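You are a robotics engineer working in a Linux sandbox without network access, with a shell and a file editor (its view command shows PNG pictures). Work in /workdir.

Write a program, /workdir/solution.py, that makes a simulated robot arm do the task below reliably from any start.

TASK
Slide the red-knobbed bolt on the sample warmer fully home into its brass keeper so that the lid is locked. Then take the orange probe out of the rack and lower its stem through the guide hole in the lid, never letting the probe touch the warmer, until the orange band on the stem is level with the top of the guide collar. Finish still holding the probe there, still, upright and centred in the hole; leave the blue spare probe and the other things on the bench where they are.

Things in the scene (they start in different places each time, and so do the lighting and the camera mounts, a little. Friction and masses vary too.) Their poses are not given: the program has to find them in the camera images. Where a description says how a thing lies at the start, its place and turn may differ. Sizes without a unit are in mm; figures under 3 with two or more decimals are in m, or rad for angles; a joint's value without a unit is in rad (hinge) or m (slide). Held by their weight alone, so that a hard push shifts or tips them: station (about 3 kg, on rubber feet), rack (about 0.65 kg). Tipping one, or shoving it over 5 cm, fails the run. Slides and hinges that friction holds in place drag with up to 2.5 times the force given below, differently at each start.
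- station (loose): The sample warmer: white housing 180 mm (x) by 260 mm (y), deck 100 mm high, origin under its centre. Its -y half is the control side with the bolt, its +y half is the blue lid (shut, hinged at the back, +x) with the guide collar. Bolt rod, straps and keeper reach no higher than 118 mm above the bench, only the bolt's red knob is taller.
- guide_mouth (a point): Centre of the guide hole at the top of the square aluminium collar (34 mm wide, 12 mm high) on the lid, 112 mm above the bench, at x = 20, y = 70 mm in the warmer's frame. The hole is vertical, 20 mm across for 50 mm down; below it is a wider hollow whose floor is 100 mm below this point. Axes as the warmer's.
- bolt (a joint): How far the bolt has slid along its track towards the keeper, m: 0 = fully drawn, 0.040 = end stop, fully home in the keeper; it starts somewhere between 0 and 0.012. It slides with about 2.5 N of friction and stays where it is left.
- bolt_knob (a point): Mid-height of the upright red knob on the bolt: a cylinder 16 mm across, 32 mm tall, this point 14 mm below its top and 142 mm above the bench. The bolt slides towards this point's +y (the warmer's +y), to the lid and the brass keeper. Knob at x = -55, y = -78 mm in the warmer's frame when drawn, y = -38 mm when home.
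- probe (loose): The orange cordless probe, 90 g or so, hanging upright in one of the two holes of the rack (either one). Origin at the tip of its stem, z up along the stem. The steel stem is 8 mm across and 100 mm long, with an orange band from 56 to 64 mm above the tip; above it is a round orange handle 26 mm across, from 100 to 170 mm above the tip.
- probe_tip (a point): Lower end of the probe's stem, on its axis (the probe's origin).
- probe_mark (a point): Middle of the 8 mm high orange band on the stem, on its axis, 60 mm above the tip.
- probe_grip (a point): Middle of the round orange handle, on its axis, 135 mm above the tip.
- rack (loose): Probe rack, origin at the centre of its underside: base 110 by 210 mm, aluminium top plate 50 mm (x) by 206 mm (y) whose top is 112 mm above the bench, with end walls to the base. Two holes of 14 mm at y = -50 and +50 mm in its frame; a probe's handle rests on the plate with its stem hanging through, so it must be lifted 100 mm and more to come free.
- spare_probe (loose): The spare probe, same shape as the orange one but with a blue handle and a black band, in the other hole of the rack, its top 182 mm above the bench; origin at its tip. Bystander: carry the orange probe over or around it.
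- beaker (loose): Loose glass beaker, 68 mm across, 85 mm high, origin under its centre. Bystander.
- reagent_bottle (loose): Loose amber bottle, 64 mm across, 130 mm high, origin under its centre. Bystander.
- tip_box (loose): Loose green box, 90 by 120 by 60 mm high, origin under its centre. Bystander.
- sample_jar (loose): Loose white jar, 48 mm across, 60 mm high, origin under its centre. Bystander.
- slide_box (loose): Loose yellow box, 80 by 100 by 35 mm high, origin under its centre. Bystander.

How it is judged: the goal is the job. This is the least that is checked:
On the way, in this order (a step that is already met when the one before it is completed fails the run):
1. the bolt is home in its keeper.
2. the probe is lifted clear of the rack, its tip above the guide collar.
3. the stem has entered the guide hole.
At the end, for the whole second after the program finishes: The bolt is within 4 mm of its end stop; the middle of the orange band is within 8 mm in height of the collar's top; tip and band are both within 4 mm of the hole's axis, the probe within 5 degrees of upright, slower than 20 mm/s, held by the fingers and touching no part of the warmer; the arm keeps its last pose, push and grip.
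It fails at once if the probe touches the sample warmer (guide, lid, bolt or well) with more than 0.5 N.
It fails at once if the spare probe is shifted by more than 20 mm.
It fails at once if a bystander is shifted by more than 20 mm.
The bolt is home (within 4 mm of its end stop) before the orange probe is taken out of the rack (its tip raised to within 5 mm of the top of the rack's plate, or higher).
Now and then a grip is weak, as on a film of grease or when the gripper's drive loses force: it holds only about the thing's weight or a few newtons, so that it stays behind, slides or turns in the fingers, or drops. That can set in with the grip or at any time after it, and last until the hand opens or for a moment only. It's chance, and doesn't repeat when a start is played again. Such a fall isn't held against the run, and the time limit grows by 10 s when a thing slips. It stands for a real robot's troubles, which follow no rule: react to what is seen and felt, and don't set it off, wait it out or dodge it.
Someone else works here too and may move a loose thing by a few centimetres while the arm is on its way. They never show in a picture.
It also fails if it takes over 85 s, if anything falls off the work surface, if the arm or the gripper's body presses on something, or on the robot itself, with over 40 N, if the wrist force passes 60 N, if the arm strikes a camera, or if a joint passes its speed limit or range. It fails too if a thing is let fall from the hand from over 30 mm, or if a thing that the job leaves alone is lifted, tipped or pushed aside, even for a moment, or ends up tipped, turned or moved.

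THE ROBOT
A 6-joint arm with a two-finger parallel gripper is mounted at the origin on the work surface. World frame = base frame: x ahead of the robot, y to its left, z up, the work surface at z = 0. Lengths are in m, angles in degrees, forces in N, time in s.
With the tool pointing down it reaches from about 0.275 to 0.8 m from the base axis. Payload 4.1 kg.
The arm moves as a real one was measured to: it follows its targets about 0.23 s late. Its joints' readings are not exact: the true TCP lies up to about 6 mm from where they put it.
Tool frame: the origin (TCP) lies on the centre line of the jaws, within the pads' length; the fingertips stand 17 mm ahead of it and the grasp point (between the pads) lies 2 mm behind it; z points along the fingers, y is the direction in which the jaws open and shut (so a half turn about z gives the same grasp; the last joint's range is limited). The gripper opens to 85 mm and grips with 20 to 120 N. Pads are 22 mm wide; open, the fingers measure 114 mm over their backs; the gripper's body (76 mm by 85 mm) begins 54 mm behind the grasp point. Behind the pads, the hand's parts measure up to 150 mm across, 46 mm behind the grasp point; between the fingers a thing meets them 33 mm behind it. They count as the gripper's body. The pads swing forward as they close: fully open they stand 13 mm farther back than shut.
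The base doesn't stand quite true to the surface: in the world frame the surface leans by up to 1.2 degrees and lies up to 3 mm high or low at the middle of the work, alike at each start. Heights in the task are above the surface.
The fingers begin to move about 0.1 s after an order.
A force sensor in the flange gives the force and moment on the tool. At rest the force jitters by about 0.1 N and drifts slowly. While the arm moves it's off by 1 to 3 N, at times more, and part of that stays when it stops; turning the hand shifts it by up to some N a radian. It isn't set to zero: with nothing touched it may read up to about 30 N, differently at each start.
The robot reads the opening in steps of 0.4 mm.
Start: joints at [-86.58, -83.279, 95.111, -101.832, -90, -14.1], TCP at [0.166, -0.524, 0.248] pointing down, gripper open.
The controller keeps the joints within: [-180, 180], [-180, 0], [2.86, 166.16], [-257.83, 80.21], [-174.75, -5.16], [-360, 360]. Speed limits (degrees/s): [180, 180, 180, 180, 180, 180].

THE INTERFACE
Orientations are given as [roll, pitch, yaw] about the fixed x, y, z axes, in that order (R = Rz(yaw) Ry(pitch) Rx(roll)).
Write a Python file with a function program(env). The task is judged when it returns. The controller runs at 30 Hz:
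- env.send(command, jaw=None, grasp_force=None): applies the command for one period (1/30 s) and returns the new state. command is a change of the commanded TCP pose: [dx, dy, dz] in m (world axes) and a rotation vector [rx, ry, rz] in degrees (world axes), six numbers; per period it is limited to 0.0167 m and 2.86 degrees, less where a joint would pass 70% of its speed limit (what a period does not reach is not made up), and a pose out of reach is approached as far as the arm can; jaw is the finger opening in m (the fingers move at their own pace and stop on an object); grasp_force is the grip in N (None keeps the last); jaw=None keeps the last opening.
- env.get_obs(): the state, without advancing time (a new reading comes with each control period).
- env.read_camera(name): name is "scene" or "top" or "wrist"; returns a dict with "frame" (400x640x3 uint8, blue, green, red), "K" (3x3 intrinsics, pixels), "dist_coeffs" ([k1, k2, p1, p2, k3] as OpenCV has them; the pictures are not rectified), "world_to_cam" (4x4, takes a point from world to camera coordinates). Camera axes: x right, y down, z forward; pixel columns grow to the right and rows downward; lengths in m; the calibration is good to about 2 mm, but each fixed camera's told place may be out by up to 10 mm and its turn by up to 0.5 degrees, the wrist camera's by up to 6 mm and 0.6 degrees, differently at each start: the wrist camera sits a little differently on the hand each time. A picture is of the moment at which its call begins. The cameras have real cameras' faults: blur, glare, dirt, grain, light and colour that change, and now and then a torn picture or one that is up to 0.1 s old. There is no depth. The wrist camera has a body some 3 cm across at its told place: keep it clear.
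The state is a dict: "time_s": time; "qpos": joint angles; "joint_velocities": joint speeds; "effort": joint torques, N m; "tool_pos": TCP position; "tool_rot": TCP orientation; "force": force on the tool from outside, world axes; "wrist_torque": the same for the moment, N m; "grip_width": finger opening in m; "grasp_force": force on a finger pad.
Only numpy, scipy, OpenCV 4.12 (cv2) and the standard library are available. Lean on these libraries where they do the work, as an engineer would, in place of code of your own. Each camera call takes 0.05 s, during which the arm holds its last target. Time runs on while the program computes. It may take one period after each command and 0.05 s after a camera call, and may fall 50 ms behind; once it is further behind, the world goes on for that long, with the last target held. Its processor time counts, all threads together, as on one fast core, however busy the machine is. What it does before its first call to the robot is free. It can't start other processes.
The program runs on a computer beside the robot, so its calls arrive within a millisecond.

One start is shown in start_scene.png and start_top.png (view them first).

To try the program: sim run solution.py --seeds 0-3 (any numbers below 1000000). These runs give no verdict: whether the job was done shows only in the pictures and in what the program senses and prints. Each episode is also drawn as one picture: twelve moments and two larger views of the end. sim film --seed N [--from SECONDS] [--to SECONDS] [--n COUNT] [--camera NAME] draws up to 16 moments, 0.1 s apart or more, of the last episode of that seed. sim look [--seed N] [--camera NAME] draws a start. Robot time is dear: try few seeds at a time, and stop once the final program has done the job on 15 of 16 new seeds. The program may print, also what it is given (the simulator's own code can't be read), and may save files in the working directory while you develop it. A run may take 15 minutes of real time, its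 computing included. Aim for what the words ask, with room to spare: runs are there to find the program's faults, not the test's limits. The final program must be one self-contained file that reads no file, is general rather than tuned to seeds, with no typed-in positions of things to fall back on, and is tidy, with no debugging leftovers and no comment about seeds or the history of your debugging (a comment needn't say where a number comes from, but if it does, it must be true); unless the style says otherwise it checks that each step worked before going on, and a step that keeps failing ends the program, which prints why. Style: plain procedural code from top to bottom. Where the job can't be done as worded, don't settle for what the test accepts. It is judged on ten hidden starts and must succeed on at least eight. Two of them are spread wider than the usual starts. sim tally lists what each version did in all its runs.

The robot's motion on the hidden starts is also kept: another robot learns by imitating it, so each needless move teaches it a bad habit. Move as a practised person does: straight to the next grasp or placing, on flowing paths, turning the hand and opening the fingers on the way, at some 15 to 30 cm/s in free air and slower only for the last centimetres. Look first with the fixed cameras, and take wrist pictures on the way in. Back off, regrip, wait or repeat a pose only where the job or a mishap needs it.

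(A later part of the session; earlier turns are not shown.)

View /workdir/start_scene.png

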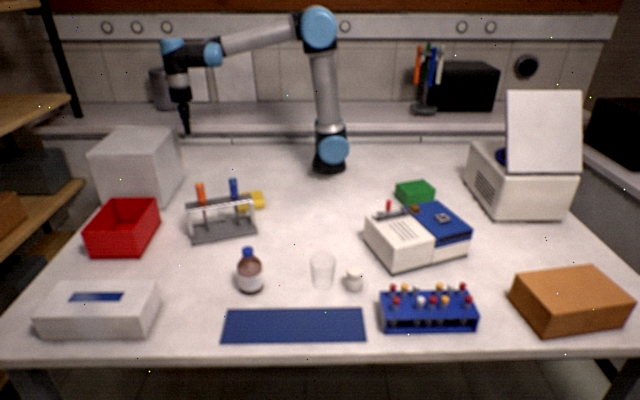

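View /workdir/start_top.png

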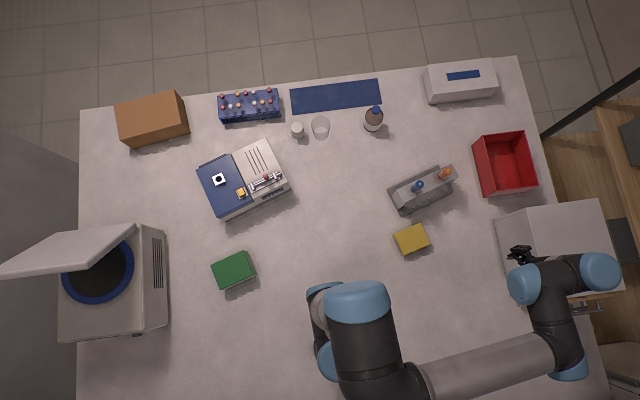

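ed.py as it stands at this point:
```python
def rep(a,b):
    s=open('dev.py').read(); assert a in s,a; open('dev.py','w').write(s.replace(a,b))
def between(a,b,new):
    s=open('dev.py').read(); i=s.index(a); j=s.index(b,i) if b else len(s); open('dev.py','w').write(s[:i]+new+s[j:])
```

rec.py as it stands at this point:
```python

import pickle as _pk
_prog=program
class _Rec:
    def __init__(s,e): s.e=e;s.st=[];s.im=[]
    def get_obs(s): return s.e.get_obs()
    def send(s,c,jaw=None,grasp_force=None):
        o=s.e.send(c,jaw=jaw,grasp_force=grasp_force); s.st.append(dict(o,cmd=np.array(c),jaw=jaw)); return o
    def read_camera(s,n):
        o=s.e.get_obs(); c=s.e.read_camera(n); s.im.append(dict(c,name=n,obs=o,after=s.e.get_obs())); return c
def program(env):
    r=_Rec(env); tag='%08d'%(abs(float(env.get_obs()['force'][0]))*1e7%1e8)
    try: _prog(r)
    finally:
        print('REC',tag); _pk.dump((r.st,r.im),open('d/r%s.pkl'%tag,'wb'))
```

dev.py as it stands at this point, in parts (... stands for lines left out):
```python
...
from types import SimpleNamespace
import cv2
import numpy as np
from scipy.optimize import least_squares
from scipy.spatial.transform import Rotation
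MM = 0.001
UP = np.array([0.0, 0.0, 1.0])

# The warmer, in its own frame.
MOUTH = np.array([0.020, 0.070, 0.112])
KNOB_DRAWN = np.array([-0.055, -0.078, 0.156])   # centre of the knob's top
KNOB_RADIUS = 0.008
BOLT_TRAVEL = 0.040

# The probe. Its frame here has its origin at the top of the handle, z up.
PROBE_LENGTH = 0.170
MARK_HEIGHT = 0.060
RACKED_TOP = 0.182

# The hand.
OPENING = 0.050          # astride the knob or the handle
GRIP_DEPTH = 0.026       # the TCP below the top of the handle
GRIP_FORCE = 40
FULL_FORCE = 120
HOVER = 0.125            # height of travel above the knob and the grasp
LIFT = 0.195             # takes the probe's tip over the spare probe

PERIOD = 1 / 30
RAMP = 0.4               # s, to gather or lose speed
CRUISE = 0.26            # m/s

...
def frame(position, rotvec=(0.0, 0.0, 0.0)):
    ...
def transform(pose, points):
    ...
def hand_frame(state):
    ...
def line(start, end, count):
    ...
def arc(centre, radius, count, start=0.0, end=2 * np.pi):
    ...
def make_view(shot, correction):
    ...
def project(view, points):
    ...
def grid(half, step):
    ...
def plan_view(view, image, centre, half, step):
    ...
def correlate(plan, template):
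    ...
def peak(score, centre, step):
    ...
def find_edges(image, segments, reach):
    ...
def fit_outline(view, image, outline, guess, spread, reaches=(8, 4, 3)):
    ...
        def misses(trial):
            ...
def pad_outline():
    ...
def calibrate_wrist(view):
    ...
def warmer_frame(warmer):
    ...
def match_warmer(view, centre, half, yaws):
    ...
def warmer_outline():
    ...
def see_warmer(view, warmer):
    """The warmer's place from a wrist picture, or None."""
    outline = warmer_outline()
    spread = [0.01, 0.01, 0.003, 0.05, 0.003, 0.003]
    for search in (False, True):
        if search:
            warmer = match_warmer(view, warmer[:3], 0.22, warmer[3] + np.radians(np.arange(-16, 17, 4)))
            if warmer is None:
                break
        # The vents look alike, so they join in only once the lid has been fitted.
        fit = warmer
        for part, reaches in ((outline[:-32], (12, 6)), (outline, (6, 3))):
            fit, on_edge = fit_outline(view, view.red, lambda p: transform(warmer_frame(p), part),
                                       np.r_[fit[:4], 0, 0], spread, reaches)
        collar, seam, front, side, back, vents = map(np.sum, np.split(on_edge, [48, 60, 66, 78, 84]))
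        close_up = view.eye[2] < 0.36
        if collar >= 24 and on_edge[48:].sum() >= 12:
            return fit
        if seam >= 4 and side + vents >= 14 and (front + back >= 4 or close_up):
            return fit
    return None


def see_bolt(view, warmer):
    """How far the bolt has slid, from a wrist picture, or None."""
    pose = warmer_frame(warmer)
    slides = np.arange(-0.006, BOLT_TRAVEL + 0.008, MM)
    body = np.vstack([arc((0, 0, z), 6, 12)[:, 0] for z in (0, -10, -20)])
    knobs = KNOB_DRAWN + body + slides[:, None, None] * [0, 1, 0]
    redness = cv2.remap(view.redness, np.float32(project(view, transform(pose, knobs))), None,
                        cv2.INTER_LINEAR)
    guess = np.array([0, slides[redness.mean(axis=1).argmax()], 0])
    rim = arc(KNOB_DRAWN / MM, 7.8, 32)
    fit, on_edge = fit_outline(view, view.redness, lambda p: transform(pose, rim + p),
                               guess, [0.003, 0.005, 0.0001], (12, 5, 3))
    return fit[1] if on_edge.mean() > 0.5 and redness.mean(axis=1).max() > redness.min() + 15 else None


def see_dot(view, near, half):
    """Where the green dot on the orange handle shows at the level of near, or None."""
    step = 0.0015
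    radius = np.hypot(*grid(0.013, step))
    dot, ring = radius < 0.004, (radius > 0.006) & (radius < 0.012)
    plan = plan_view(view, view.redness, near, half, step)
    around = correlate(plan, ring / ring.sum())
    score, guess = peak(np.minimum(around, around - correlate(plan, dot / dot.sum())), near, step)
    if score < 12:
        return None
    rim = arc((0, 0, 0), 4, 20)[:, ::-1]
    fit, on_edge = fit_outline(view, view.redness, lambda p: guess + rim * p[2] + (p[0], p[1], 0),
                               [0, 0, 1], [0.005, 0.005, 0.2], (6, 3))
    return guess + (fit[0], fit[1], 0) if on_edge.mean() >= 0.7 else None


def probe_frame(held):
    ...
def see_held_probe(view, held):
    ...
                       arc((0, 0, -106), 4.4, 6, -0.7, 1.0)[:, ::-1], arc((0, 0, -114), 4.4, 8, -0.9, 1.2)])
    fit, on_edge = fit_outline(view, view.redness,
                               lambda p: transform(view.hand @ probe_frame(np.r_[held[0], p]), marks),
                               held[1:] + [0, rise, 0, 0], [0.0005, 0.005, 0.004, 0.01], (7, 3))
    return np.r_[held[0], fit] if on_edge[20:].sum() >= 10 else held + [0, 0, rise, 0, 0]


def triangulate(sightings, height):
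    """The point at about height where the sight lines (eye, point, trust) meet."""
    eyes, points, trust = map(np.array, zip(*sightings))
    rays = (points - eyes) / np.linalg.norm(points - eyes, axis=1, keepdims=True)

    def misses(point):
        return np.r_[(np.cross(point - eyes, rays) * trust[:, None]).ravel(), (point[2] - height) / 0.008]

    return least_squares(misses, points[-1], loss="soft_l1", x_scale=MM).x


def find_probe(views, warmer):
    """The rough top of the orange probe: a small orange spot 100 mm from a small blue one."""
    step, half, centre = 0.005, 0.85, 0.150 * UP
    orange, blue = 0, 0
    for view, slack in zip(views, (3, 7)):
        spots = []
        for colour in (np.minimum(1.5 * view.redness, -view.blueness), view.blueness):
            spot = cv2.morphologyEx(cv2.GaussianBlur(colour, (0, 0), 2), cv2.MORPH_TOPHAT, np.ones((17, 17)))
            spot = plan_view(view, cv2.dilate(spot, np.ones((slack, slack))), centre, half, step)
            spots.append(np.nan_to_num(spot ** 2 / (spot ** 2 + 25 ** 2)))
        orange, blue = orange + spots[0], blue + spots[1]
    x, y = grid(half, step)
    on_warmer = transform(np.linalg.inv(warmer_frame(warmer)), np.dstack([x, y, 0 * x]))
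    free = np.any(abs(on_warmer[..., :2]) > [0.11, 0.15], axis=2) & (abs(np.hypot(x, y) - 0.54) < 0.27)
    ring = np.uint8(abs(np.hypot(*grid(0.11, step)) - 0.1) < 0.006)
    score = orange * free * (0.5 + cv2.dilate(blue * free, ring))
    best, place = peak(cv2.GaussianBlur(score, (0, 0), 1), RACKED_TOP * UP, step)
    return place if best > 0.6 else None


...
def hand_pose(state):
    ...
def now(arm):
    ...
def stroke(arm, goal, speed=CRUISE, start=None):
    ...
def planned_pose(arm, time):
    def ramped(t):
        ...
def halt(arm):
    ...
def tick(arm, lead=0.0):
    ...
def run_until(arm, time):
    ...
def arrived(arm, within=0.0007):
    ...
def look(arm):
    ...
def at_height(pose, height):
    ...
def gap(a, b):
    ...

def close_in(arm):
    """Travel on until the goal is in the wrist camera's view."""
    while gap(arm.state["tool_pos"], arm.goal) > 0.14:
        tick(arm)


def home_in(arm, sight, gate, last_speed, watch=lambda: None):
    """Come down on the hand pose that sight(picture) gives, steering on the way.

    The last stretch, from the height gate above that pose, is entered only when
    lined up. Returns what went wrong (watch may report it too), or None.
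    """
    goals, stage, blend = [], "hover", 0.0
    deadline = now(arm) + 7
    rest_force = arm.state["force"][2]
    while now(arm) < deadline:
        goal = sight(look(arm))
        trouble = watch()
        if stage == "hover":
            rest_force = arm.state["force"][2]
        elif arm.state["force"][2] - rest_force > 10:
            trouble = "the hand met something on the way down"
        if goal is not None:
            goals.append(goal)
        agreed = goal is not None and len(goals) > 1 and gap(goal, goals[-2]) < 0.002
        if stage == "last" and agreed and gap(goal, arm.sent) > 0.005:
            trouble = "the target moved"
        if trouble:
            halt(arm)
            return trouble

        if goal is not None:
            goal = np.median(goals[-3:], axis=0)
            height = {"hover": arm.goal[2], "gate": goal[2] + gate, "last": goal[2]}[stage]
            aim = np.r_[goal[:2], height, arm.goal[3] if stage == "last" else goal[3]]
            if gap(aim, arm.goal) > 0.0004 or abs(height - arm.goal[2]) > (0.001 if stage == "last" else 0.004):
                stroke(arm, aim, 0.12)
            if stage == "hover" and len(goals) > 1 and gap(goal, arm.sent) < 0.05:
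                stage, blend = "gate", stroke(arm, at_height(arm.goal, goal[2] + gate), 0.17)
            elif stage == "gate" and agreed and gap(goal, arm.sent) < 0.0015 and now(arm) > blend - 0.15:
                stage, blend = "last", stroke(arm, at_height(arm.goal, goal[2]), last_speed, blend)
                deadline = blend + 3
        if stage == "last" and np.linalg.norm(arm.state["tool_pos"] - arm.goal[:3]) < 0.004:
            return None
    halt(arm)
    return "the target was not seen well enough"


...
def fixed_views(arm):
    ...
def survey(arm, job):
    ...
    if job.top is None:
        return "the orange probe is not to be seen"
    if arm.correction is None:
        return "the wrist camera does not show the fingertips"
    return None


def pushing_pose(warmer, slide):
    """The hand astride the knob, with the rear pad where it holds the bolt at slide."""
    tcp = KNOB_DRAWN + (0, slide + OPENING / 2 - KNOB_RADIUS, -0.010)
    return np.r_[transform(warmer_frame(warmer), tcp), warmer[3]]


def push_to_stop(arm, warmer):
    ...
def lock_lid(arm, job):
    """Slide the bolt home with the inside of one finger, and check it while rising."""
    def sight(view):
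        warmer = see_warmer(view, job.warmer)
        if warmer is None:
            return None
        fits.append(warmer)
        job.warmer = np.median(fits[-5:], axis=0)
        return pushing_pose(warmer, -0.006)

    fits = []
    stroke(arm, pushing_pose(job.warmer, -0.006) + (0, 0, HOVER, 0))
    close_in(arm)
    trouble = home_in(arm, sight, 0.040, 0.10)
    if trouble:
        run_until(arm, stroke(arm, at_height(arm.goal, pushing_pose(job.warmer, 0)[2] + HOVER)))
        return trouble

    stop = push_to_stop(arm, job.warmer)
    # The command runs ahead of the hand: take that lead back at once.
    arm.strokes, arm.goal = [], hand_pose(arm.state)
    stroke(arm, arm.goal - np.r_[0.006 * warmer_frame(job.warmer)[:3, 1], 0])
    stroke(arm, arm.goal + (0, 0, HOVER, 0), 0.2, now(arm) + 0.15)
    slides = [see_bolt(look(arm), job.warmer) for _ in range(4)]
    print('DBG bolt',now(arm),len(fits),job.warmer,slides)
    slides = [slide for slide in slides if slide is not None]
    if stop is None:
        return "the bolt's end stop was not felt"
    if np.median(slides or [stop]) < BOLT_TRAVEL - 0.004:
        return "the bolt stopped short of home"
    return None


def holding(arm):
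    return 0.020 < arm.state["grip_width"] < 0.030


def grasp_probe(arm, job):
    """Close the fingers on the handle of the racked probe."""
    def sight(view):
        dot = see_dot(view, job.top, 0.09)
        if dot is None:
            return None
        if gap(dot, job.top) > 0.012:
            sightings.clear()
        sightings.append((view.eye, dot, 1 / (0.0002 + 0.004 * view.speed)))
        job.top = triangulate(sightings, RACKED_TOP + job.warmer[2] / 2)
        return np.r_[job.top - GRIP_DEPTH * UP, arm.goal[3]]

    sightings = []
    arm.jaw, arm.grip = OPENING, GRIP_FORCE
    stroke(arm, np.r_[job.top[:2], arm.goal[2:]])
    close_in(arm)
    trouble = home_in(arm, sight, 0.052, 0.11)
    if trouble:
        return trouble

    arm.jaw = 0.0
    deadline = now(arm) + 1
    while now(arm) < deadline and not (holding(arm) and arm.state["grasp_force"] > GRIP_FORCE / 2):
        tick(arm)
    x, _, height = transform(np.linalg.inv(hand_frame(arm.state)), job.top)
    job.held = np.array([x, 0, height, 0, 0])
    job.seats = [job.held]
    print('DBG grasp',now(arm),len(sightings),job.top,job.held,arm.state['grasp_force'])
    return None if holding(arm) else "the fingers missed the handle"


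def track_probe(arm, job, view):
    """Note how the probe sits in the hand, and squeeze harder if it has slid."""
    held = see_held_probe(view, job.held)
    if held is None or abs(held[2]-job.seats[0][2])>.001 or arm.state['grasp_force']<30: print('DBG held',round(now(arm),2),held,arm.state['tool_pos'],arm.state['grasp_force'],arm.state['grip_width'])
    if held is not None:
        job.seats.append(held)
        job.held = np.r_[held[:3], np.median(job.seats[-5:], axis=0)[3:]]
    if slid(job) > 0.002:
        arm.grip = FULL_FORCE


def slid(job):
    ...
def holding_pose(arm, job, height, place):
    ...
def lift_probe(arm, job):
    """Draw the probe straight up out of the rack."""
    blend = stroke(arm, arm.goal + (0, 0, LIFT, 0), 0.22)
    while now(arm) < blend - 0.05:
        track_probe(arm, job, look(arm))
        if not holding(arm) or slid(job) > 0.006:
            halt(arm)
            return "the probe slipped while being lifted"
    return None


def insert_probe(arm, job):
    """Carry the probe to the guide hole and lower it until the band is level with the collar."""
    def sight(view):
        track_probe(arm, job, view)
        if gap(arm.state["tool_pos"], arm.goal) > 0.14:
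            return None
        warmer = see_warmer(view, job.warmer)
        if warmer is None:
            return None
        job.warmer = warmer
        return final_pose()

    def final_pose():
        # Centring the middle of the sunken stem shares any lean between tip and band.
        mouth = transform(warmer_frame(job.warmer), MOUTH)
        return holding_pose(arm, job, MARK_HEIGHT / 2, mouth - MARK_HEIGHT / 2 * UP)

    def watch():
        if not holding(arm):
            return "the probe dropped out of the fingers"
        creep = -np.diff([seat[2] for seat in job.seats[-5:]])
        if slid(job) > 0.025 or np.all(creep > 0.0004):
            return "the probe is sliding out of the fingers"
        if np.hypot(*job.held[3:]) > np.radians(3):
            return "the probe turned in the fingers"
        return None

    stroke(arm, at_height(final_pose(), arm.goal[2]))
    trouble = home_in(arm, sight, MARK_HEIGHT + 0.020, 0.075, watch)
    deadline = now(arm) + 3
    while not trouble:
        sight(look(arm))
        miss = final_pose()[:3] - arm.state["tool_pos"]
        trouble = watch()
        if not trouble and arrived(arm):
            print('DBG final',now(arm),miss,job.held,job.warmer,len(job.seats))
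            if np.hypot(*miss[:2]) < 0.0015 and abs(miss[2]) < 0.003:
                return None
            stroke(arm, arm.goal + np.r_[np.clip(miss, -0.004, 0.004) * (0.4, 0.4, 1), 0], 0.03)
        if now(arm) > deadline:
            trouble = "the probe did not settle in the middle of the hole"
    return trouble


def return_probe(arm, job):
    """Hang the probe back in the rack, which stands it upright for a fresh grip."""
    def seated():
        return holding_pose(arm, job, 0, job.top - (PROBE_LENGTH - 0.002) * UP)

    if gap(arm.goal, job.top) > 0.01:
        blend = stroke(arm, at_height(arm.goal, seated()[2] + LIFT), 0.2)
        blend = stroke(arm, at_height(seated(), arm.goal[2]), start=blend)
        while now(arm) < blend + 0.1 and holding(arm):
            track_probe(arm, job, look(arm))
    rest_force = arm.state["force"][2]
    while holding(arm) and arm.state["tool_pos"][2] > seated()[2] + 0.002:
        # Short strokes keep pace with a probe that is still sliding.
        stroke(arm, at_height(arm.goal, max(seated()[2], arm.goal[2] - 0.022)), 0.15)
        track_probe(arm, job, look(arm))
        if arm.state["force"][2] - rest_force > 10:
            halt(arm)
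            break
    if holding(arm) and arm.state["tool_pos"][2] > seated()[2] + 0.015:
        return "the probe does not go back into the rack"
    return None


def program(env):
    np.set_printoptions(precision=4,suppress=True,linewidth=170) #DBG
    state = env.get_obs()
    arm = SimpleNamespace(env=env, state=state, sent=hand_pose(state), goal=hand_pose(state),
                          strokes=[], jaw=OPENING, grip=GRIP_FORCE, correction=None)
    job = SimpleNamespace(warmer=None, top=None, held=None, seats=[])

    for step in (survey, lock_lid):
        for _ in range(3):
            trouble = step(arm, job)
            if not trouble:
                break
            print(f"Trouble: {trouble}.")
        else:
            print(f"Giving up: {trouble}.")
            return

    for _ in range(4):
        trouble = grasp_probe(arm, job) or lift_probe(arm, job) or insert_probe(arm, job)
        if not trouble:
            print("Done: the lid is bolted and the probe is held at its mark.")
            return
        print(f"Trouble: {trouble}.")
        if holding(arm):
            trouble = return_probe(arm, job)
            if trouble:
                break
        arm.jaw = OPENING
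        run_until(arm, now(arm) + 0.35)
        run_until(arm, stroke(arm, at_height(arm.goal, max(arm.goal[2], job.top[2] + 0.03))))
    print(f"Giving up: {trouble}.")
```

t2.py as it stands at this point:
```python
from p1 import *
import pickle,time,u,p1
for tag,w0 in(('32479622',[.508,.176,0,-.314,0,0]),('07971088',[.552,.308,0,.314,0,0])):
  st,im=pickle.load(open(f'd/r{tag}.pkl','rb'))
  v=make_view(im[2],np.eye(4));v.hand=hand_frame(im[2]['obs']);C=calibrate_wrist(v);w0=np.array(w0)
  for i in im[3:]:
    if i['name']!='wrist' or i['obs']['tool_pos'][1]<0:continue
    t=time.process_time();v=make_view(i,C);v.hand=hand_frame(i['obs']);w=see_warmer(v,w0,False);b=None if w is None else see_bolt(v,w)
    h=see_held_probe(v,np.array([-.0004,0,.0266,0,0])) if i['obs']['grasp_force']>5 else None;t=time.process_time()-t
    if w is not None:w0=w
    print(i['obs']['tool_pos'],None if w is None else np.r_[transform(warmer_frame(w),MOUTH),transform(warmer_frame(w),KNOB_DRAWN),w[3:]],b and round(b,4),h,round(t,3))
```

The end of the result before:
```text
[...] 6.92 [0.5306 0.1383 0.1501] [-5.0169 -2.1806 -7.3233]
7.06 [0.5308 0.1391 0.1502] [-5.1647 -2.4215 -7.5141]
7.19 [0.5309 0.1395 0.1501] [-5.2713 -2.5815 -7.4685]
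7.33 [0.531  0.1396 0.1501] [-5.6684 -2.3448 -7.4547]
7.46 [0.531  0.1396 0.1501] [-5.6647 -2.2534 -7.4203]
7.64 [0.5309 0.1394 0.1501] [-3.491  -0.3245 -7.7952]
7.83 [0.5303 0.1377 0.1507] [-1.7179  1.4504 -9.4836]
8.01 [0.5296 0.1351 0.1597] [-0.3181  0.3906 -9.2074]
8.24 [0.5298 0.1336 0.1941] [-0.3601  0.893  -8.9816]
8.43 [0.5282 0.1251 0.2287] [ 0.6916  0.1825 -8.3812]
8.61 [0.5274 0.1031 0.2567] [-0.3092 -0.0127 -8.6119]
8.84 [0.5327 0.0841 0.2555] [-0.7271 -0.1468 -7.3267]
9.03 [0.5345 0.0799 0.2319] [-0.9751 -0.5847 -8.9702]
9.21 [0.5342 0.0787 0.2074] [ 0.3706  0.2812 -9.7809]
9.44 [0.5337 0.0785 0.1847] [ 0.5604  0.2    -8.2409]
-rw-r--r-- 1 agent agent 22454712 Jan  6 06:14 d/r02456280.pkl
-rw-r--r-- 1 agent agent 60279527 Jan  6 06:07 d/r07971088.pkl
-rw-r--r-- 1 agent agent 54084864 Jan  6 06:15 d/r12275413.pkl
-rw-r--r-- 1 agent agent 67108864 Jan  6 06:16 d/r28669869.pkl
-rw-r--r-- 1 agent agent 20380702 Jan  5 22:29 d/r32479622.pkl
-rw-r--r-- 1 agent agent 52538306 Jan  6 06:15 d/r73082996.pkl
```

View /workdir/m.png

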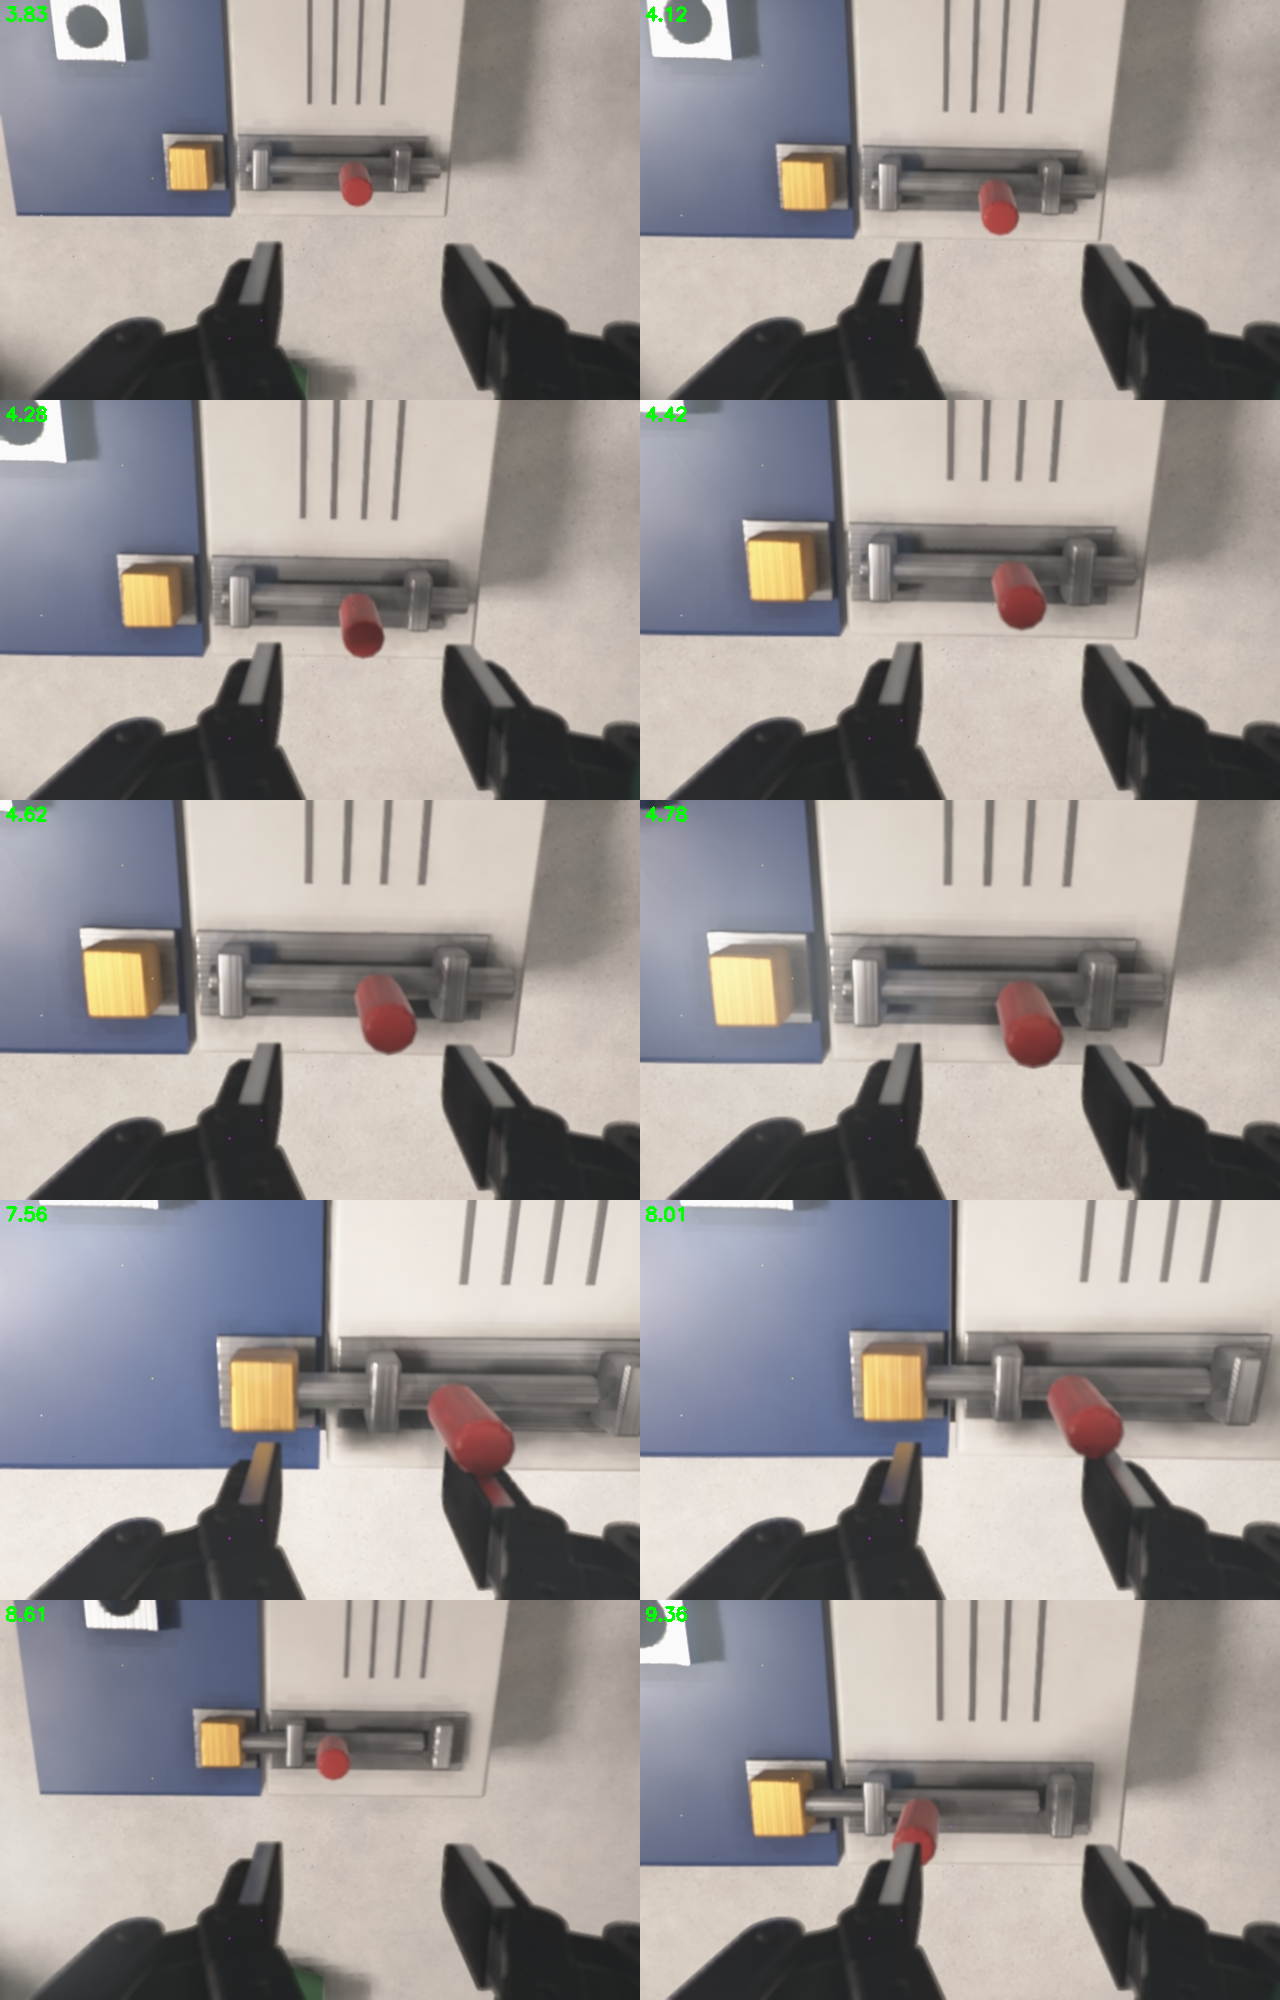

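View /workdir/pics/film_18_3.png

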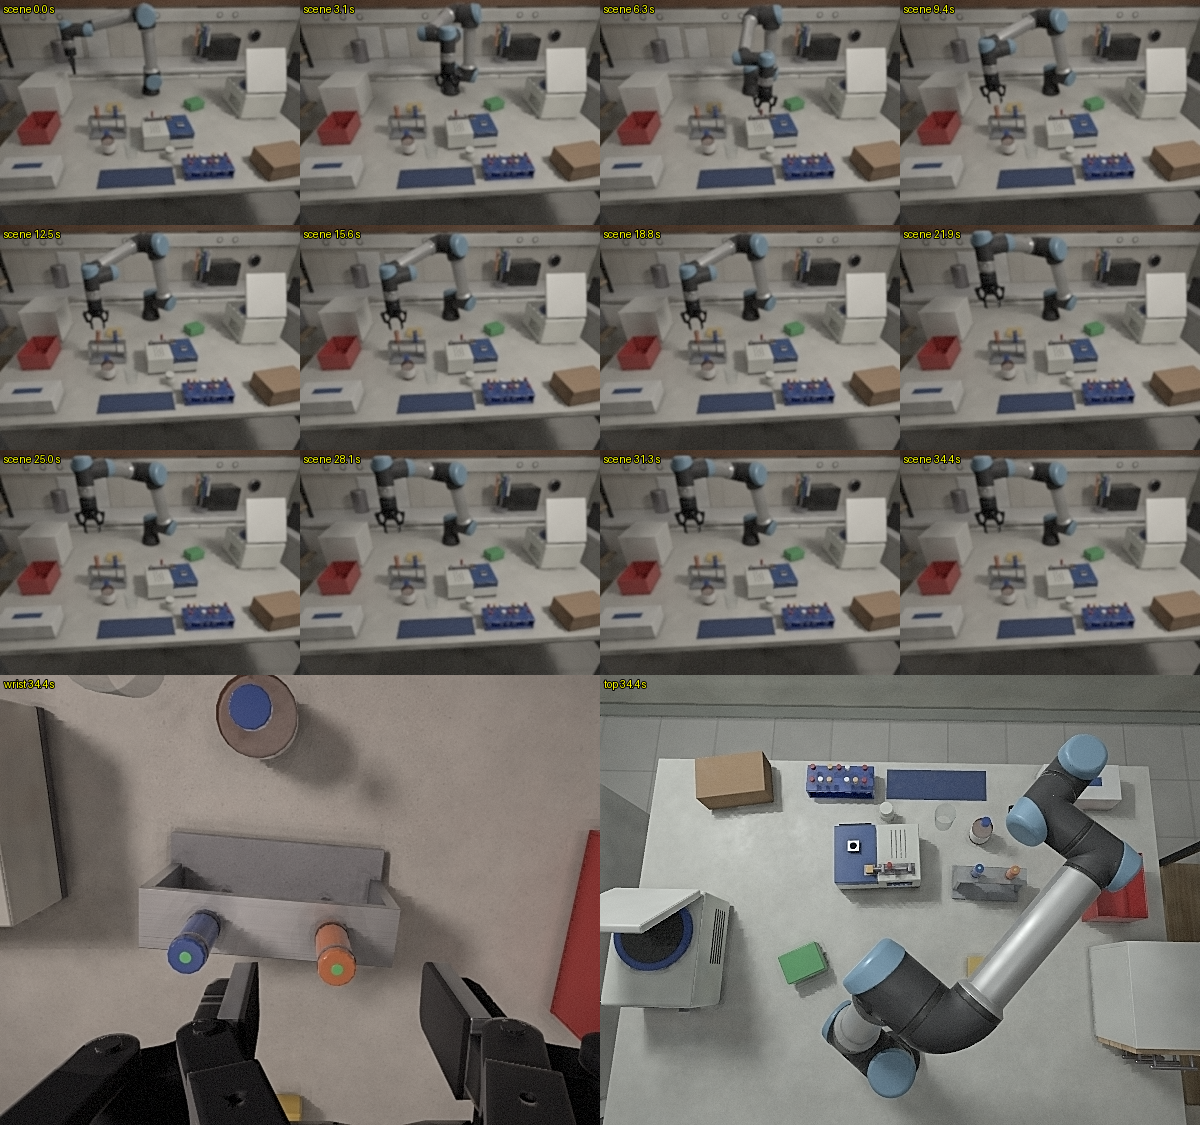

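```bash
cd /workdir; rm d/r28669869.pkl; python3 - <<'E'
from ed import *
s=open('rec.py').read()
s=s.replace("print('REC',tag); _pk.dump((r.st,r.im),","print('REC',tag); _pk.dump(r.im[80:160],open('d/x%s.pkl'%tag,'wb')); _pk.dump((r.st,r.im[:80]),")
open('rec.py','w').write(s)
rep('''        close_up = view.eye[2] < 0.36
''','');rep("(front + back >= 4 or close_up)","front + back >= 4")
between("def see_bolt","def see_dot",'''def see_knob(view, near):
    """Where the top of the red knob shows at the level of near, or None."""
    step = 0.0015
    crimson = 2 * view.redness + view.blueness   # high for red, low for brass
    x, y = grid(0.013, step)
    away = np.arctan2(*(near - view.eye)[1::-1])
    top = np.hypot(x, y) < 0.007
    # On the camera's side the top merges with the knob's flank, so only the far rim is used.
    beyond = (abs(np.hypot(x, y) - 0.011) < 0.002) & (x * np.cos(away) + y * np.sin(away) > 0)
    plan = plan_view(view, crimson, near, 0.065, step)
    score, guess = peak(correlate(plan, top / top.sum() - beyond / beyond.sum()), near, step)
    if score < 20:
        return None
    rim = arc((0, 0, 0), 7.8, 20, away - 1.7, away + 1.7)
    fit, on_edge = fit_outline(view, crimson, lambda p: guess + rim + (*p, 0), [0, 0], [0.005] * 2)
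    return guess + (*fit, 0) if on_edge.mean() > 0.6 else None


''')
between("def triangulate","def find_probe",'''def triangulate(sightings, height):
    """The point at about height where the sight lines (eye, point, error in rad) meet."""
    eyes, points, errors = map(np.array, zip(*sightings))

    def slopes(targets):
        return (targets - eyes)[:, :2] / (targets - eyes)[:, 2:]

    def misses(point):
        return np.r_[((slopes(point) - slopes(points)) / errors[:, None]).ravel(), (point[2] - height) / 0.004]

    return least_squares(misses, points[-1], loss="soft_l1", x_scale=MM).x


''')
rep("OPENING = 0.050          # astride the knob or the handle","OPENING = 0.085          # wide, so that a thing moved at the last moment still passes between\nCLOSED = 0.016           # well inside the handle's width")
rep("HOVER = 0.125            # height of travel above the knob and the grasp","HOVER = 0.135            # height of travel above the pushing pose")
rep("arm.jaw = 0.0","arm.jaw = CLOSED")
rep("def home_in(arm, sight, gate, last_speed,","def home_in(arm, sight, gate, tolerance, last_speed,")
between("    lined up. Returns","        if trouble:\n            halt",'''    lined up within tolerance. Returns what went wrong (watch may report it too), or None.
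    """
    goals, stage, blend = [], "hover", 0.0
    deadline = now(arm) + 6
    rest_force = arm.state["force"][2]
    while now(arm) < deadline:
        goal = sight(look(arm))
        trouble = watch()
        if stage == "hover":
            rest_force = arm.state["force"][2]
        elif arm.state["force"][2] - rest_force > 10:
            trouble = "the hand met something on the way down"
''')
rep('''            goal = np.median(goals[-3:], axis=0)
''','''            goals.append(goal)
            agreed = len(goals) > 1 and gap(goal, goals[-2]) < tolerance
            goal = np.median(goals[-3:], axis=0)
            if stage == "last" and gap(goal, arm.sent) > 3 * tolerance:
                stage = "gate"
''')
rep("gap(goal, arm.sent) < 0.0015","gap(goal, arm.sent) < tolerance")
rep("                deadline = blend + 3\n","")
rep("deadline = now(arm) + 6","deadline = now(arm) + 8")
rep('''arm.goal[:3]) < 0.004:''','''arm.goal[:3]) < 0.007:''')
between("def pushing_pose","def holding(arm)",'''def knob_top(warmer, slide):
    return transform(warmer_frame(warmer), KNOB_DRAWN + (0, slide, 0))


def bolt_slide(warmer, knob):
    return (knob - knob_top(warmer, 0)) @ warmer_frame(warmer)[:3, 1]


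def astride(warmer, slide):
    """The pose of the open hand centred on the knob, its fingertips clear of the straps."""
    return np.r_[knob_top(warmer, slide) - 0.019 * UP, warmer[3]]


def push_to_stop(arm, warmer):
    """Push the knob until the force jumps; returns the slide at which it did, or None."""
    lead = OPENING / 2 - KNOB_RADIUS
    rest_force, forces = arm.state["force"], []
    blend = stroke(arm, astride(warmer, lead + BOLT_TRAVEL - 0.005), 0.08)
    end = stroke(arm, astride(warmer, lead + BOLT_TRAVEL + 0.008), 0.010, blend) + 2 * RAMP
    while now(arm) < end:
        tick(arm)
        slide = bolt_slide(warmer, arm.state["tool_pos"]) - lead
        forces.append((rest_force - arm.state["force"]) @ warmer_frame(warmer)[:3, 1])
        if forces[-1] > 14 or (slide > BOLT_HOME and forces[-1] > np.median(forces[-12:]) + 3.5):
            print('DBG push',slide,np.round(forces[-14:],1))
            return slide
    return None


def lock_lid(arm, job):
    """Slide the bolt home with the inside of one finger, and check it while rising."""
    def sight(view):
        # Low down too little of the lid shows, and the knob alone tells if the warmer is moved.
        warmer = see_warmer(view, job.warmer) if view.hand[2, 3] > 0.21 else None
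        if warmer is not None:
            fits.append(warmer)
            job.warmer = np.r_[warmer[:2], np.median(fits[-3:], axis=0)[2:]]
        knob = see_knob(view, knob_top(job.warmer, job.slide))
        if knob is None:
            return None if warmer is None else astride(job.warmer, job.slide)
        if warmer is not None:
            slides.append(bolt_slide(warmer, knob))
            job.slide = np.median(slides[-5:])
        job.warmer[:2] += (knob - knob_top(job.warmer, job.slide))[:2]
        if not fits:
            stroke(arm, at_height(astride(job.warmer, job.slide), arm.goal[2]), 0.12)
        return astride(job.warmer, job.slide) if fits else None

    fits, slides = [], []
    stroke(arm, astride(job.warmer, job.slide) + (0, 0, HOVER, 0))
    close_in(arm)
    trouble = home_in(arm, sight, 0.035, 0.004, 0.11)
    if trouble:
        run_until(arm, stroke(arm, at_height(arm.goal, astride(job.warmer, 0)[2] + HOVER)) + RAMP)
        return trouble

    stop = push_to_stop(arm, job.warmer)
    # The command runs ahead of the hand: take that lead back at once.
    arm.strokes, arm.goal = [], hand_pose(arm.state)
    stroke(arm, arm.goal - np.r_[0.006 * warmer_frame(job.warmer)[:3, 1], 0])
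    stroke(arm, arm.goal + (0, 0, HOVER, 0), 0.2, now(arm) + 0.1)
    knobs = [see_knob(look(arm), knob_top(job.warmer, BOLT_TRAVEL)) for _ in range(4)]
    seen = [bolt_slide(job.warmer, knob) for knob in knobs if knob is not None]
    print('DBG bolt',now(arm),len(fits),job.warmer,np.array(slides),np.array(seen))
    job.slide = np.median(seen or [stop or job.slide])
    if stop is None:
        return "the bolt's end stop was not felt"
    return None if job.slide > BOLT_HOME else "the bolt stopped short of home"


''')
rep("BOLT_TRAVEL = 0.040\n","BOLT_TRAVEL = 0.040\nBOLT_HOME = 0.0375\n")
rep("warmer=None, top","warmer=None, slide=0.006, top")
rep('while gap(arm.state["tool_pos"], arm.goal) > 0.14','while gap(arm.state["tool_pos"], arm.goal) > 0.11')
rep("0.020 < arm.state","0.0215 < arm.state")
rep('''        if gap(dot, job.top) > 0.012:
            sightings.clear()
        sightings.append((view.eye, dot, 1 / (0.0002 + 0.004 * view.speed)))
        job.top = triangulate(sightings, RACKED_TOP + job.warmer[2] / 2)''','''        if gap(dot, job.top) > 0.004:
            sightings.clear()
        sightings.append((view.eye, dot, 0.001 + 0.02 * view.speed))
        job.top = triangulate(sightings, sightings[0][1][2])''')
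rep("sight, 0.052, 0.11","sight, 0.040, 0.003, 0.11")
rep("0.020, 0.075, watch","0.020, 0.0015, 0.08, watch")
rep('''        if not holding(arm) or slid(job) > 0.006:
            halt(arm)
            return "the probe slipped while being lifted"''','''        if slid(job) > 0.005 or arm.state["grasp_force"] < GRIP_FORCE / 3:
            halt(arm)
            return "the grip gave way during the lift"''')
rep("if slid(job) > 0.002:","if slid(job) > 0.0025 or arm.state[\"grasp_force\"] < GRIP_FORCE / 3:")
rep("squeeze harder if it has slid","squeeze harder if the grip gives way")
rep("[0][2])>.001","[0][2])>.0018")
rep("(PROBE_LENGTH - 0.002)","(PROBE_LENGTH - 0.004)")
rep("seated()[2] + 0.002","seated()[2] + 0.005")
rep('''        arm.jaw = OPENING
        run_until(arm, now(arm) + 0.35)
        run_until(arm, stroke(arm, at_height(arm.goal, max(arm.goal[2], job.top[2] + 0.03))))
''','''        arm.strokes, arm.goal = [], at_height(arm.sent, max(arm.sent[2], arm.state["tool_pos"][2]))
        arm.jaw = OPENING
        run_until(arm, now(arm) + 0.3)
        run_until(arm, stroke(arm, at_height(arm.goal, max(arm.goal[2], job.top[2] + 0.015))))
''')
E
cat > t2.py <<'E'
from dev import *
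import pickle,time,u
for tag,k in(('32479622',[.44,.11,.16]),('07971088',[.52,.22,.162]),('02456280',[.52,.08,.16])):
  st,im=pickle.load(open(f'd/r{tag}.pkl','rb'))
  v=make_view(im[2],np.eye(4));v.hand=hand_frame(im[2]['obs']);C=calibrate_wrist(v)
  for i in im[3:]:
    if i['name']!='wrist' or i['obs']['tool_pos'][1]<0 or i['obs']['time_s']>10:continue
    print(i['obs']['tool_pos'],see_knob(make_view(i,C),np.array(k)))
E
python3 t2.py | paste - -; cat dev.py rec.py > t.py; sim run t.py --seeds 2,3,6,7
```

```text
[0.4166 0.0138 0.2752] [0.4234 0.1227 0.16  ]	[0.4431 0.0724 0.278 ] [0.425  0.1234 0.16  ]
[0.4577 0.1049 0.2795] [0.4255 0.124  0.16  ]	[0.4626 0.1157 0.2799] [0.4255 0.1244 0.16  ]
[0.4631 0.1168 0.28  ] [0.4256 0.1244 0.16  ]	[0.4631 0.1169 0.28  ] [0.4256 0.1244 0.16  ]
[0.4303 0.1291 0.23  ] [0.4255 0.1245 0.16  ]	[0.4198 0.1011 0.19  ] [0.4247 0.124  0.16  ]
[0.494  0.1648 0.269 ] [0.5298 0.2071 0.162 ]	[0.5112 0.2025 0.2697] [0.5303 0.2072 0.162 ]
[0.5177 0.2174 0.2699] [0.5303 0.2072 0.162 ]	[0.52  0.223 0.27 ] [0.5303 0.2073 0.162 ]
[0.5212 0.2239 0.27  ] [0.5304 0.2072 0.162 ]	[0.5236 0.2205 0.2691] [0.5304 0.207  0.162 ]
[0.5271 0.2144 0.2622] [0.5305 0.2069 0.162 ]	[0.5291 0.2103 0.2464] [0.5304 0.2069 0.162 ]
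[0.5297 0.2085 0.2253] [0.5304 0.2069 0.162 ]	[0.5296 0.2077 0.2048] [0.5305 0.2069 0.162 ]
[0.5293 0.2073 0.1877] [0.5304 0.2069 0.162 ]	[0.5292 0.2072 0.1734] [0.5303 0.2069 0.162 ]
[0.529  0.2072 0.163 ] [0.5303 0.2069 0.162 ]	[0.529  0.2072 0.158 ] [0.5304 0.2069 0.162 ]
[0.5129 0.2558 0.1557] [0.5195 0.2406 0.162 ]	[0.513  0.2554 0.1556] [0.5196 0.2405 0.162 ]
[0.514  0.252  0.1567] [0.5195 0.2407 0.162 ]	[0.5156 0.2471 0.1651] [0.5196 0.2407 0.162 ]
[0.5169 0.2439 0.1902] [0.5197 0.2403 0.162 ]	[0.5166 0.2398 0.2189] [0.5196 0.2402 0.162 ]
[0.5129 0.2239 0.2479] [0.5194 0.2399 0.162 ]	[0.5055 0.1948 0.2679] [0.5188 0.239  0.162 ]
[0.4934 0.0329 0.2693] [0.5155 0.0847 0.16  ]	[0.5106 0.0629 0.2703] [0.5161 0.0849 0.16  ]
[0.5205 0.0818 0.2707] [0.5161 0.0851 0.16  ]	[0.5219 0.0883 0.2699] [0.5161 0.0851 0.16  ]
[0.5201 0.089  0.2629] [0.5161 0.0851 0.16  ]	[0.519  0.0885 0.2465] [0.5161 0.0851 0.16  ]
[0.5187 0.0879 0.2246] [0.516  0.0853 0.16  ]	[0.5182 0.0877 0.2026] [0.5159 0.0855 0.16  ]
[0.5177 0.0876 0.1836] [0.5328 0.0767 0.16  ]	[0.5171 0.0877 0.1645] [0.5326 0.0768 0.16  ]
[0.5167 0.0878 0.1554] [0.5324 0.077  0.16  ]	[0.531  0.1396 0.1501] [0.5413 0.1078 0.16  ]
[0.5308 0.1392 0.1502] [0.5413 0.1075 0.16  ]	[0.5301 0.1372 0.1512] [0.5413 0.1077 0.16  ]
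[0.5296 0.1351 0.1597] [0.5415 0.1077 0.16  ]	[0.5297 0.1342 0.1796] [0.5419 0.1075 0.16  ]
[0.5296 0.1324 0.2062] [0.5418 0.1074 0.16  ]	[0.5277 0.122  0.2346] [0.5416 0.1071 0.16  ]
[0.5274 0.1031 0.2567] [0.5415 0.1068 0.16  ]	[0.5307 0.0885 0.2613] [0.5416 0.1067 0.16  ]
[0.5337 0.082  0.2483] [0.5414 0.1067 0.16  ]	[0.5345 0.0795 0.2272] [0.5413 0.1068 0.16  ]
[0.5342 0.0787 0.2074] [0.542  0.1067 0.16  ]	[0.5338 0.0785 0.1925] [0.5409 0.1074 0.16  ]
[0.5336 0.0786 0.1785] None	
seed 2: ran (18.98 s, 0.17 s of it while the program computed)
  peaks (forces smoothed over 0.04 s; joint_speed as a share of its limit): {'wrist_N': 11.1, 'joint_speed': 0.21}; upsets: ['station was moved 19 mm at 4.2 s']
  printed:
    DBG push 0.04057315760447827 [2.9 3.  2.6 2.5 2.2 2.4 2.6 2.7 2.5 2.7 2.6 2.6 4.  7.3]
    DBG bolt 8.275 7 [ 0.604   0.1292  0.0041 -0.2737  0.0011 -0.0009] [0.0072 0.0072 0.0079 0.0084 0.0083 0.0083 0.0084] [0.0408 0.0408 0.0408 0.0409]
    DBG grasp 12.225 11 [ 0.5449 -0.3216  0.1859] [-0.0003  0.      0.0255  0.      0.    ] 39.23960566520691
    DBG held 12.68 [-0.0003  0.0004  0.0248 -0.0009 -0.0064] [ 0.545  -0.322   0.1767] 26.98584258556366 0.02528
    DBG held 12.82 [-0.0003  0.0002  0.0251 -0.0057  0.002 ] [ 0.5453 -0.3223  0.2017] 26.86115562915802 0.02528
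    DBG held 12.97 [-0.0003  0.0002  0.0249 -0.002  -0.0052] [ 0.5455 -0.3226  0.2322] 26.860666573047638 0.02528
    DBG held 13.12 [-0.0003  0.0002  0.0249 -0.0024 -0.0036] [ 0.5457 -0.3227  0.2646] 26.86164289712906 0.02528
    DBG held 13.28 [-0.0003  0.0003  0.0249 -0.0018 -0.0034] [ 0.5458 -0.3226  0.2973] 26.861348748207092 0.02528
    DBG held 13.43 [-0.0003  0.0003  0.025  -0.0021 -0.004 ] [ 0.5464 -0.319   0.3266] 26.872242093086243 0.02528
    DBG held 13.57 [-0.0003  0.0002  0.0249 -0.0021 -0.0031] [ 0.5492 -0.303   0.3448] 26.875790655612946 0.02528
    DBG held 13.72 [-0.0003  0.0003  0.0249 -0.0021 -0.0031] [ 0.5548 -0.2737  0.352 ] 26.863223612308502 0.02528
    DBG held 13.88 [-0.0003  0.0003  0.0249 -0.0027 -0.003 ] [ 0.5617 -0.2382  0.3543] 26.858487725257874 0.02528
    DBG held 14.03 [-0.0003  0.0003  0.0249 -0.002  -0.0032] [ 0.5689 -0.2007  0.355 ] 26.857725977897644 0.02528
    DBG held 14.18 [-0.0003  0.0003  0.0249 -0.0018 -0.0033] [ 0.5761 -0.1626  0.3552] 26.857699155807495 0.02528
    DBG held 14.32 [-0.0003  0.0003  0.0249 -0.0025 -0.0031] [ 0.5833 -0.1244  0.3552] 26.858813166618347 0.02528
    DBG held 14.47 [-0.0003  0.0003  0.0249 -0.0021 -0.0029] [ 0.5905 -0.0862  0.3552] 26.86173766851425 0.02528
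    DBG held 14.62 [-0.0003  0.0003  0.0249 -0.0021 -0.0036] [ 0.5977 -0.0479  0.3552] 26.86365008354187 0.02528
    DBG held 14.78 [-0.0003  0.0004  0.0249 -0.0025 -0.0028] [ 0.605  -0.0097  0.3551] 26.864901781082153 0.02528
    DBG held 14.93 [-0.0003  0.0003  0.0249 -0.0022 -0.003 ] [0.6122 0.0286 0.3552] 26.866169571876526 0.02528
    DBG held 15.07 [-0.0003  0.0004  0.0249 -0.0024 -0.0028] [0.6194 0.0669 0.3553] 26.86653971672058 0.02528
    DBG held 15.22 [-0.0003  0.0004  0.025  -0.0026 -0.0032] [0.6266 0.1051 0.3554] 26.867862045764923 0.02528
    DBG held 15.38 [-0.0003  0.0004  0.0249 -0.0019 -0.0031] [0.6337 0.1419 0.3553] 26.86875969171524 0.02528
    DBG held 15.53 [-0.0003  0.0003  0.0249 -0.0026 -0.0038] [0.639  0.1698 0.3529] 26.868767738342285 0.02528
    DBG held 15.68 [-0.0003  0.0003  0.0249 -0.0031 -0.004 ] [0.6417 0.1836 0.3424] 26.868563890457153 0.02528
    DBG held 15.82 [-0.0003  0.0003  0.0248 -0.0024 -0.0038] [0.6428 0.1882 0.3231] 26.868836581707 0.02528
    DBG held 15.97 [-0.0003  0.0003  0.0248 -0.0024 -0.0048] [0.6433 0.1895 0.301 ] 26.86891794204712 0.02528
    DBG held 16.12 [-0.0003  0.0003  0.0249 -0.0024 -0.005 ] [0.6433 0.1898 0.2822] 26.869235336780548 0.02528
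    DBG held 16.27 [-0.0003  0.0003  0.0248 -0.0027 -0.0039] [0.6434 0.1898 0.2676] 26.868833005428314 0.02528
    DBG held 16.43 [-0.0003  0.0003  0.0248 -0.0021 -0.0029] [0.6435 0.1897 0.2549] 26.868789196014404 0.02528
    DBG held 16.57 [-0.0003  0.0003  0.0249 -0.0018 -0.003 ] [0.6435 0.1897 0.2427] 26.86682939529419 0.02528
    DBG held 16.73 [-0.0003  0.0003  0.0249 -0.002  -0.0036] [0.6435 0.1897 0.2306] 26.864852607250214 0.02528
    DBG held 16.88 [-0.0003  0.0002  0.0249 -0.0018 -0.0054] [0.6435 0.1897 0.2188] 26.86356782913208 0.02528
    DBG held 17.02 [-0.0003  0.0002  0.0249 -0.002  -0.0044] [0.6434 0.1897 0.2093] 26.863681375980377 0.02528
    DBG held 17.18 [-0.0003  0.0003  0.0249 -0.0024 -0.0036] [0.6434 0.1897 0.2043] 26.863543689250946 0.02528
    DBG held 17.32 [-0.0003  0.0002  0.0249 -0.002  -0.0036] [0.6434 0.1897 0.2025] 26.863296031951904 0.02528
    DBG held 17.48 [-0.0003  0.0002  0.0249 -0.0024 -0.0034] [0.6434 0.1898 0.2022] 26.863400638103485 0.02528
    DBG held 17.62 [-0.0003  0.0002  0.0249 -0.002  -0.0037] [0.6434 0.1899 0.2025] 26.862737238407135 0.02528
    DBG final 17.625 [0.0004 0.0003 0.0005] [-0.0003  0.0002  0.0249 -0.002  -0.0036] [ 0.6058  0.1283  0.0059 -0.2768  0.0006 -0.0013] 37
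    Done: the lid is bolted and the probe is held at its mark.
    REC 02456280
seed 3: ran (17.25 s, 0.42 s of it while the program computed)
  peaks (forces smoothed over 0.04 s; joint_speed as a share of its limit): {'wrist_N': 9.22, 'joint_speed': 0.18}; upsets: ['station was moved 25 mm at 2.9 s']
  printed:
    DBG push 0.040080768339802966 [3.4 3.5 3.8 3.6 3.2 3.7 3.5 3.3 3.2 3.6 3.5 3.3 3.6 7.1]
    DBG bolt 7.1667 6 [0.6046 0.0662 0.0031 0.062  0.0013 0.0004] [0.0068 0.0071 0.0071 0.0073 0.0075 0.0076] [0.0404 0.04   0.0401 0.0404]
    DBG grasp 10.85 11 [ 0.5349 -0.3306  0.1829] [-0.0001  0.      0.0259  0.      0.    ] 39.22596573829651
    DBG final 15.8 [ 0.0006  0.0002 -0.    ] [-0.0001 -0.0003  0.0253  0.0065 -0.0061] [0.6053 0.066  0.0039 0.0615 0.0001 0.0009] 34
    Done: the lid is bolted and the probe is held at its mark.
    REC 28669869
seed 6: ran (17.86 s, 0.14 s of it while the program computed)
  peaks (forces smoothed over 0.04 s; joint_speed as a share of its limit): {'wrist_N': 12.01, 'joint_speed': 0.25}
  printed:
    DBG push 0.040370329948520106 [4.6 4.9 4.5 4.5 4.9 4.6 4.7 4.7 4.5 4.4 4.1 4.1 5.4 8.7]
    DBG bolt 7.45 6 [ 0.4952  0.2209  0.0042 -0.0724  0.0012  0.0004] [0.0012 0.0015 0.0019 0.0021 0.0021 0.0022] [0.0407 0.0406 0.0407 0.0408]
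    DBG grasp 11.4 11 [ 0.6223 -0.1979  0.1857] [-0.0002  0.      0.0255  0.      0.    ] 39.24285650253296
    DBG final 16.5 [ 0.0004  0.0001 -0.001 ] [-0.0002 -0.0001  0.0249  0.0042 -0.006 ] [ 0.4968  0.2208  0.0046 -0.0784  0.0019 -0.0023] 35
    Done: the lid is bolted and the probe is held at its mark.
    REC 29672479
seed 7: ran (17.4 s, 0.17 s of it while the program computed)
  peaks (forces smoothed over 0.04 s; joint_speed as a share of its limit): {'wrist_N': 11.23, 'joint_speed': 0.22}
  printed:
    DBG push 0.04037186848298312 [2.9 3.  3.3 2.8 2.8 3.  3.3 3.2 3.2 3.3 3.3 3.1 4.2 7.7]
    DBG bolt 7.5833 6 [ 0.5734  0.2288  0.004  -0.1805  0.0015  0.0018] [0.0085 0.0088 0.0092 0.0093 0.0093 0.0093] [0.0405 0.0402 0.0404 0.0405]
    DBG grasp 11.1 11 [ 0.5132 -0.1152  0.1839] [-0.0003  0.      0.0253  0.      0.    ] 39.14623439311981
    DBG final 16.05 [0.0004 0.0004 0.0001] [-0.0003 -0.      0.0246 -0.0008 -0.0059] [ 0.5752  0.2281  0.0059 -0.1814  0.002   0.0004] 34
    Done: the lid is bolted and the probe is held at its mark.
    REC 16990328
seed 2 drawn, picture: /workdir/pics/film_22_2.png
seed 3 drawn, picture: /workdir/pics/film_22_3.png
seed 6 drawn, picture: /workdir/pics/film_22_6.png
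seed 7 drawn, picture: /workdir/pics/film_22_7.png
4 run
```

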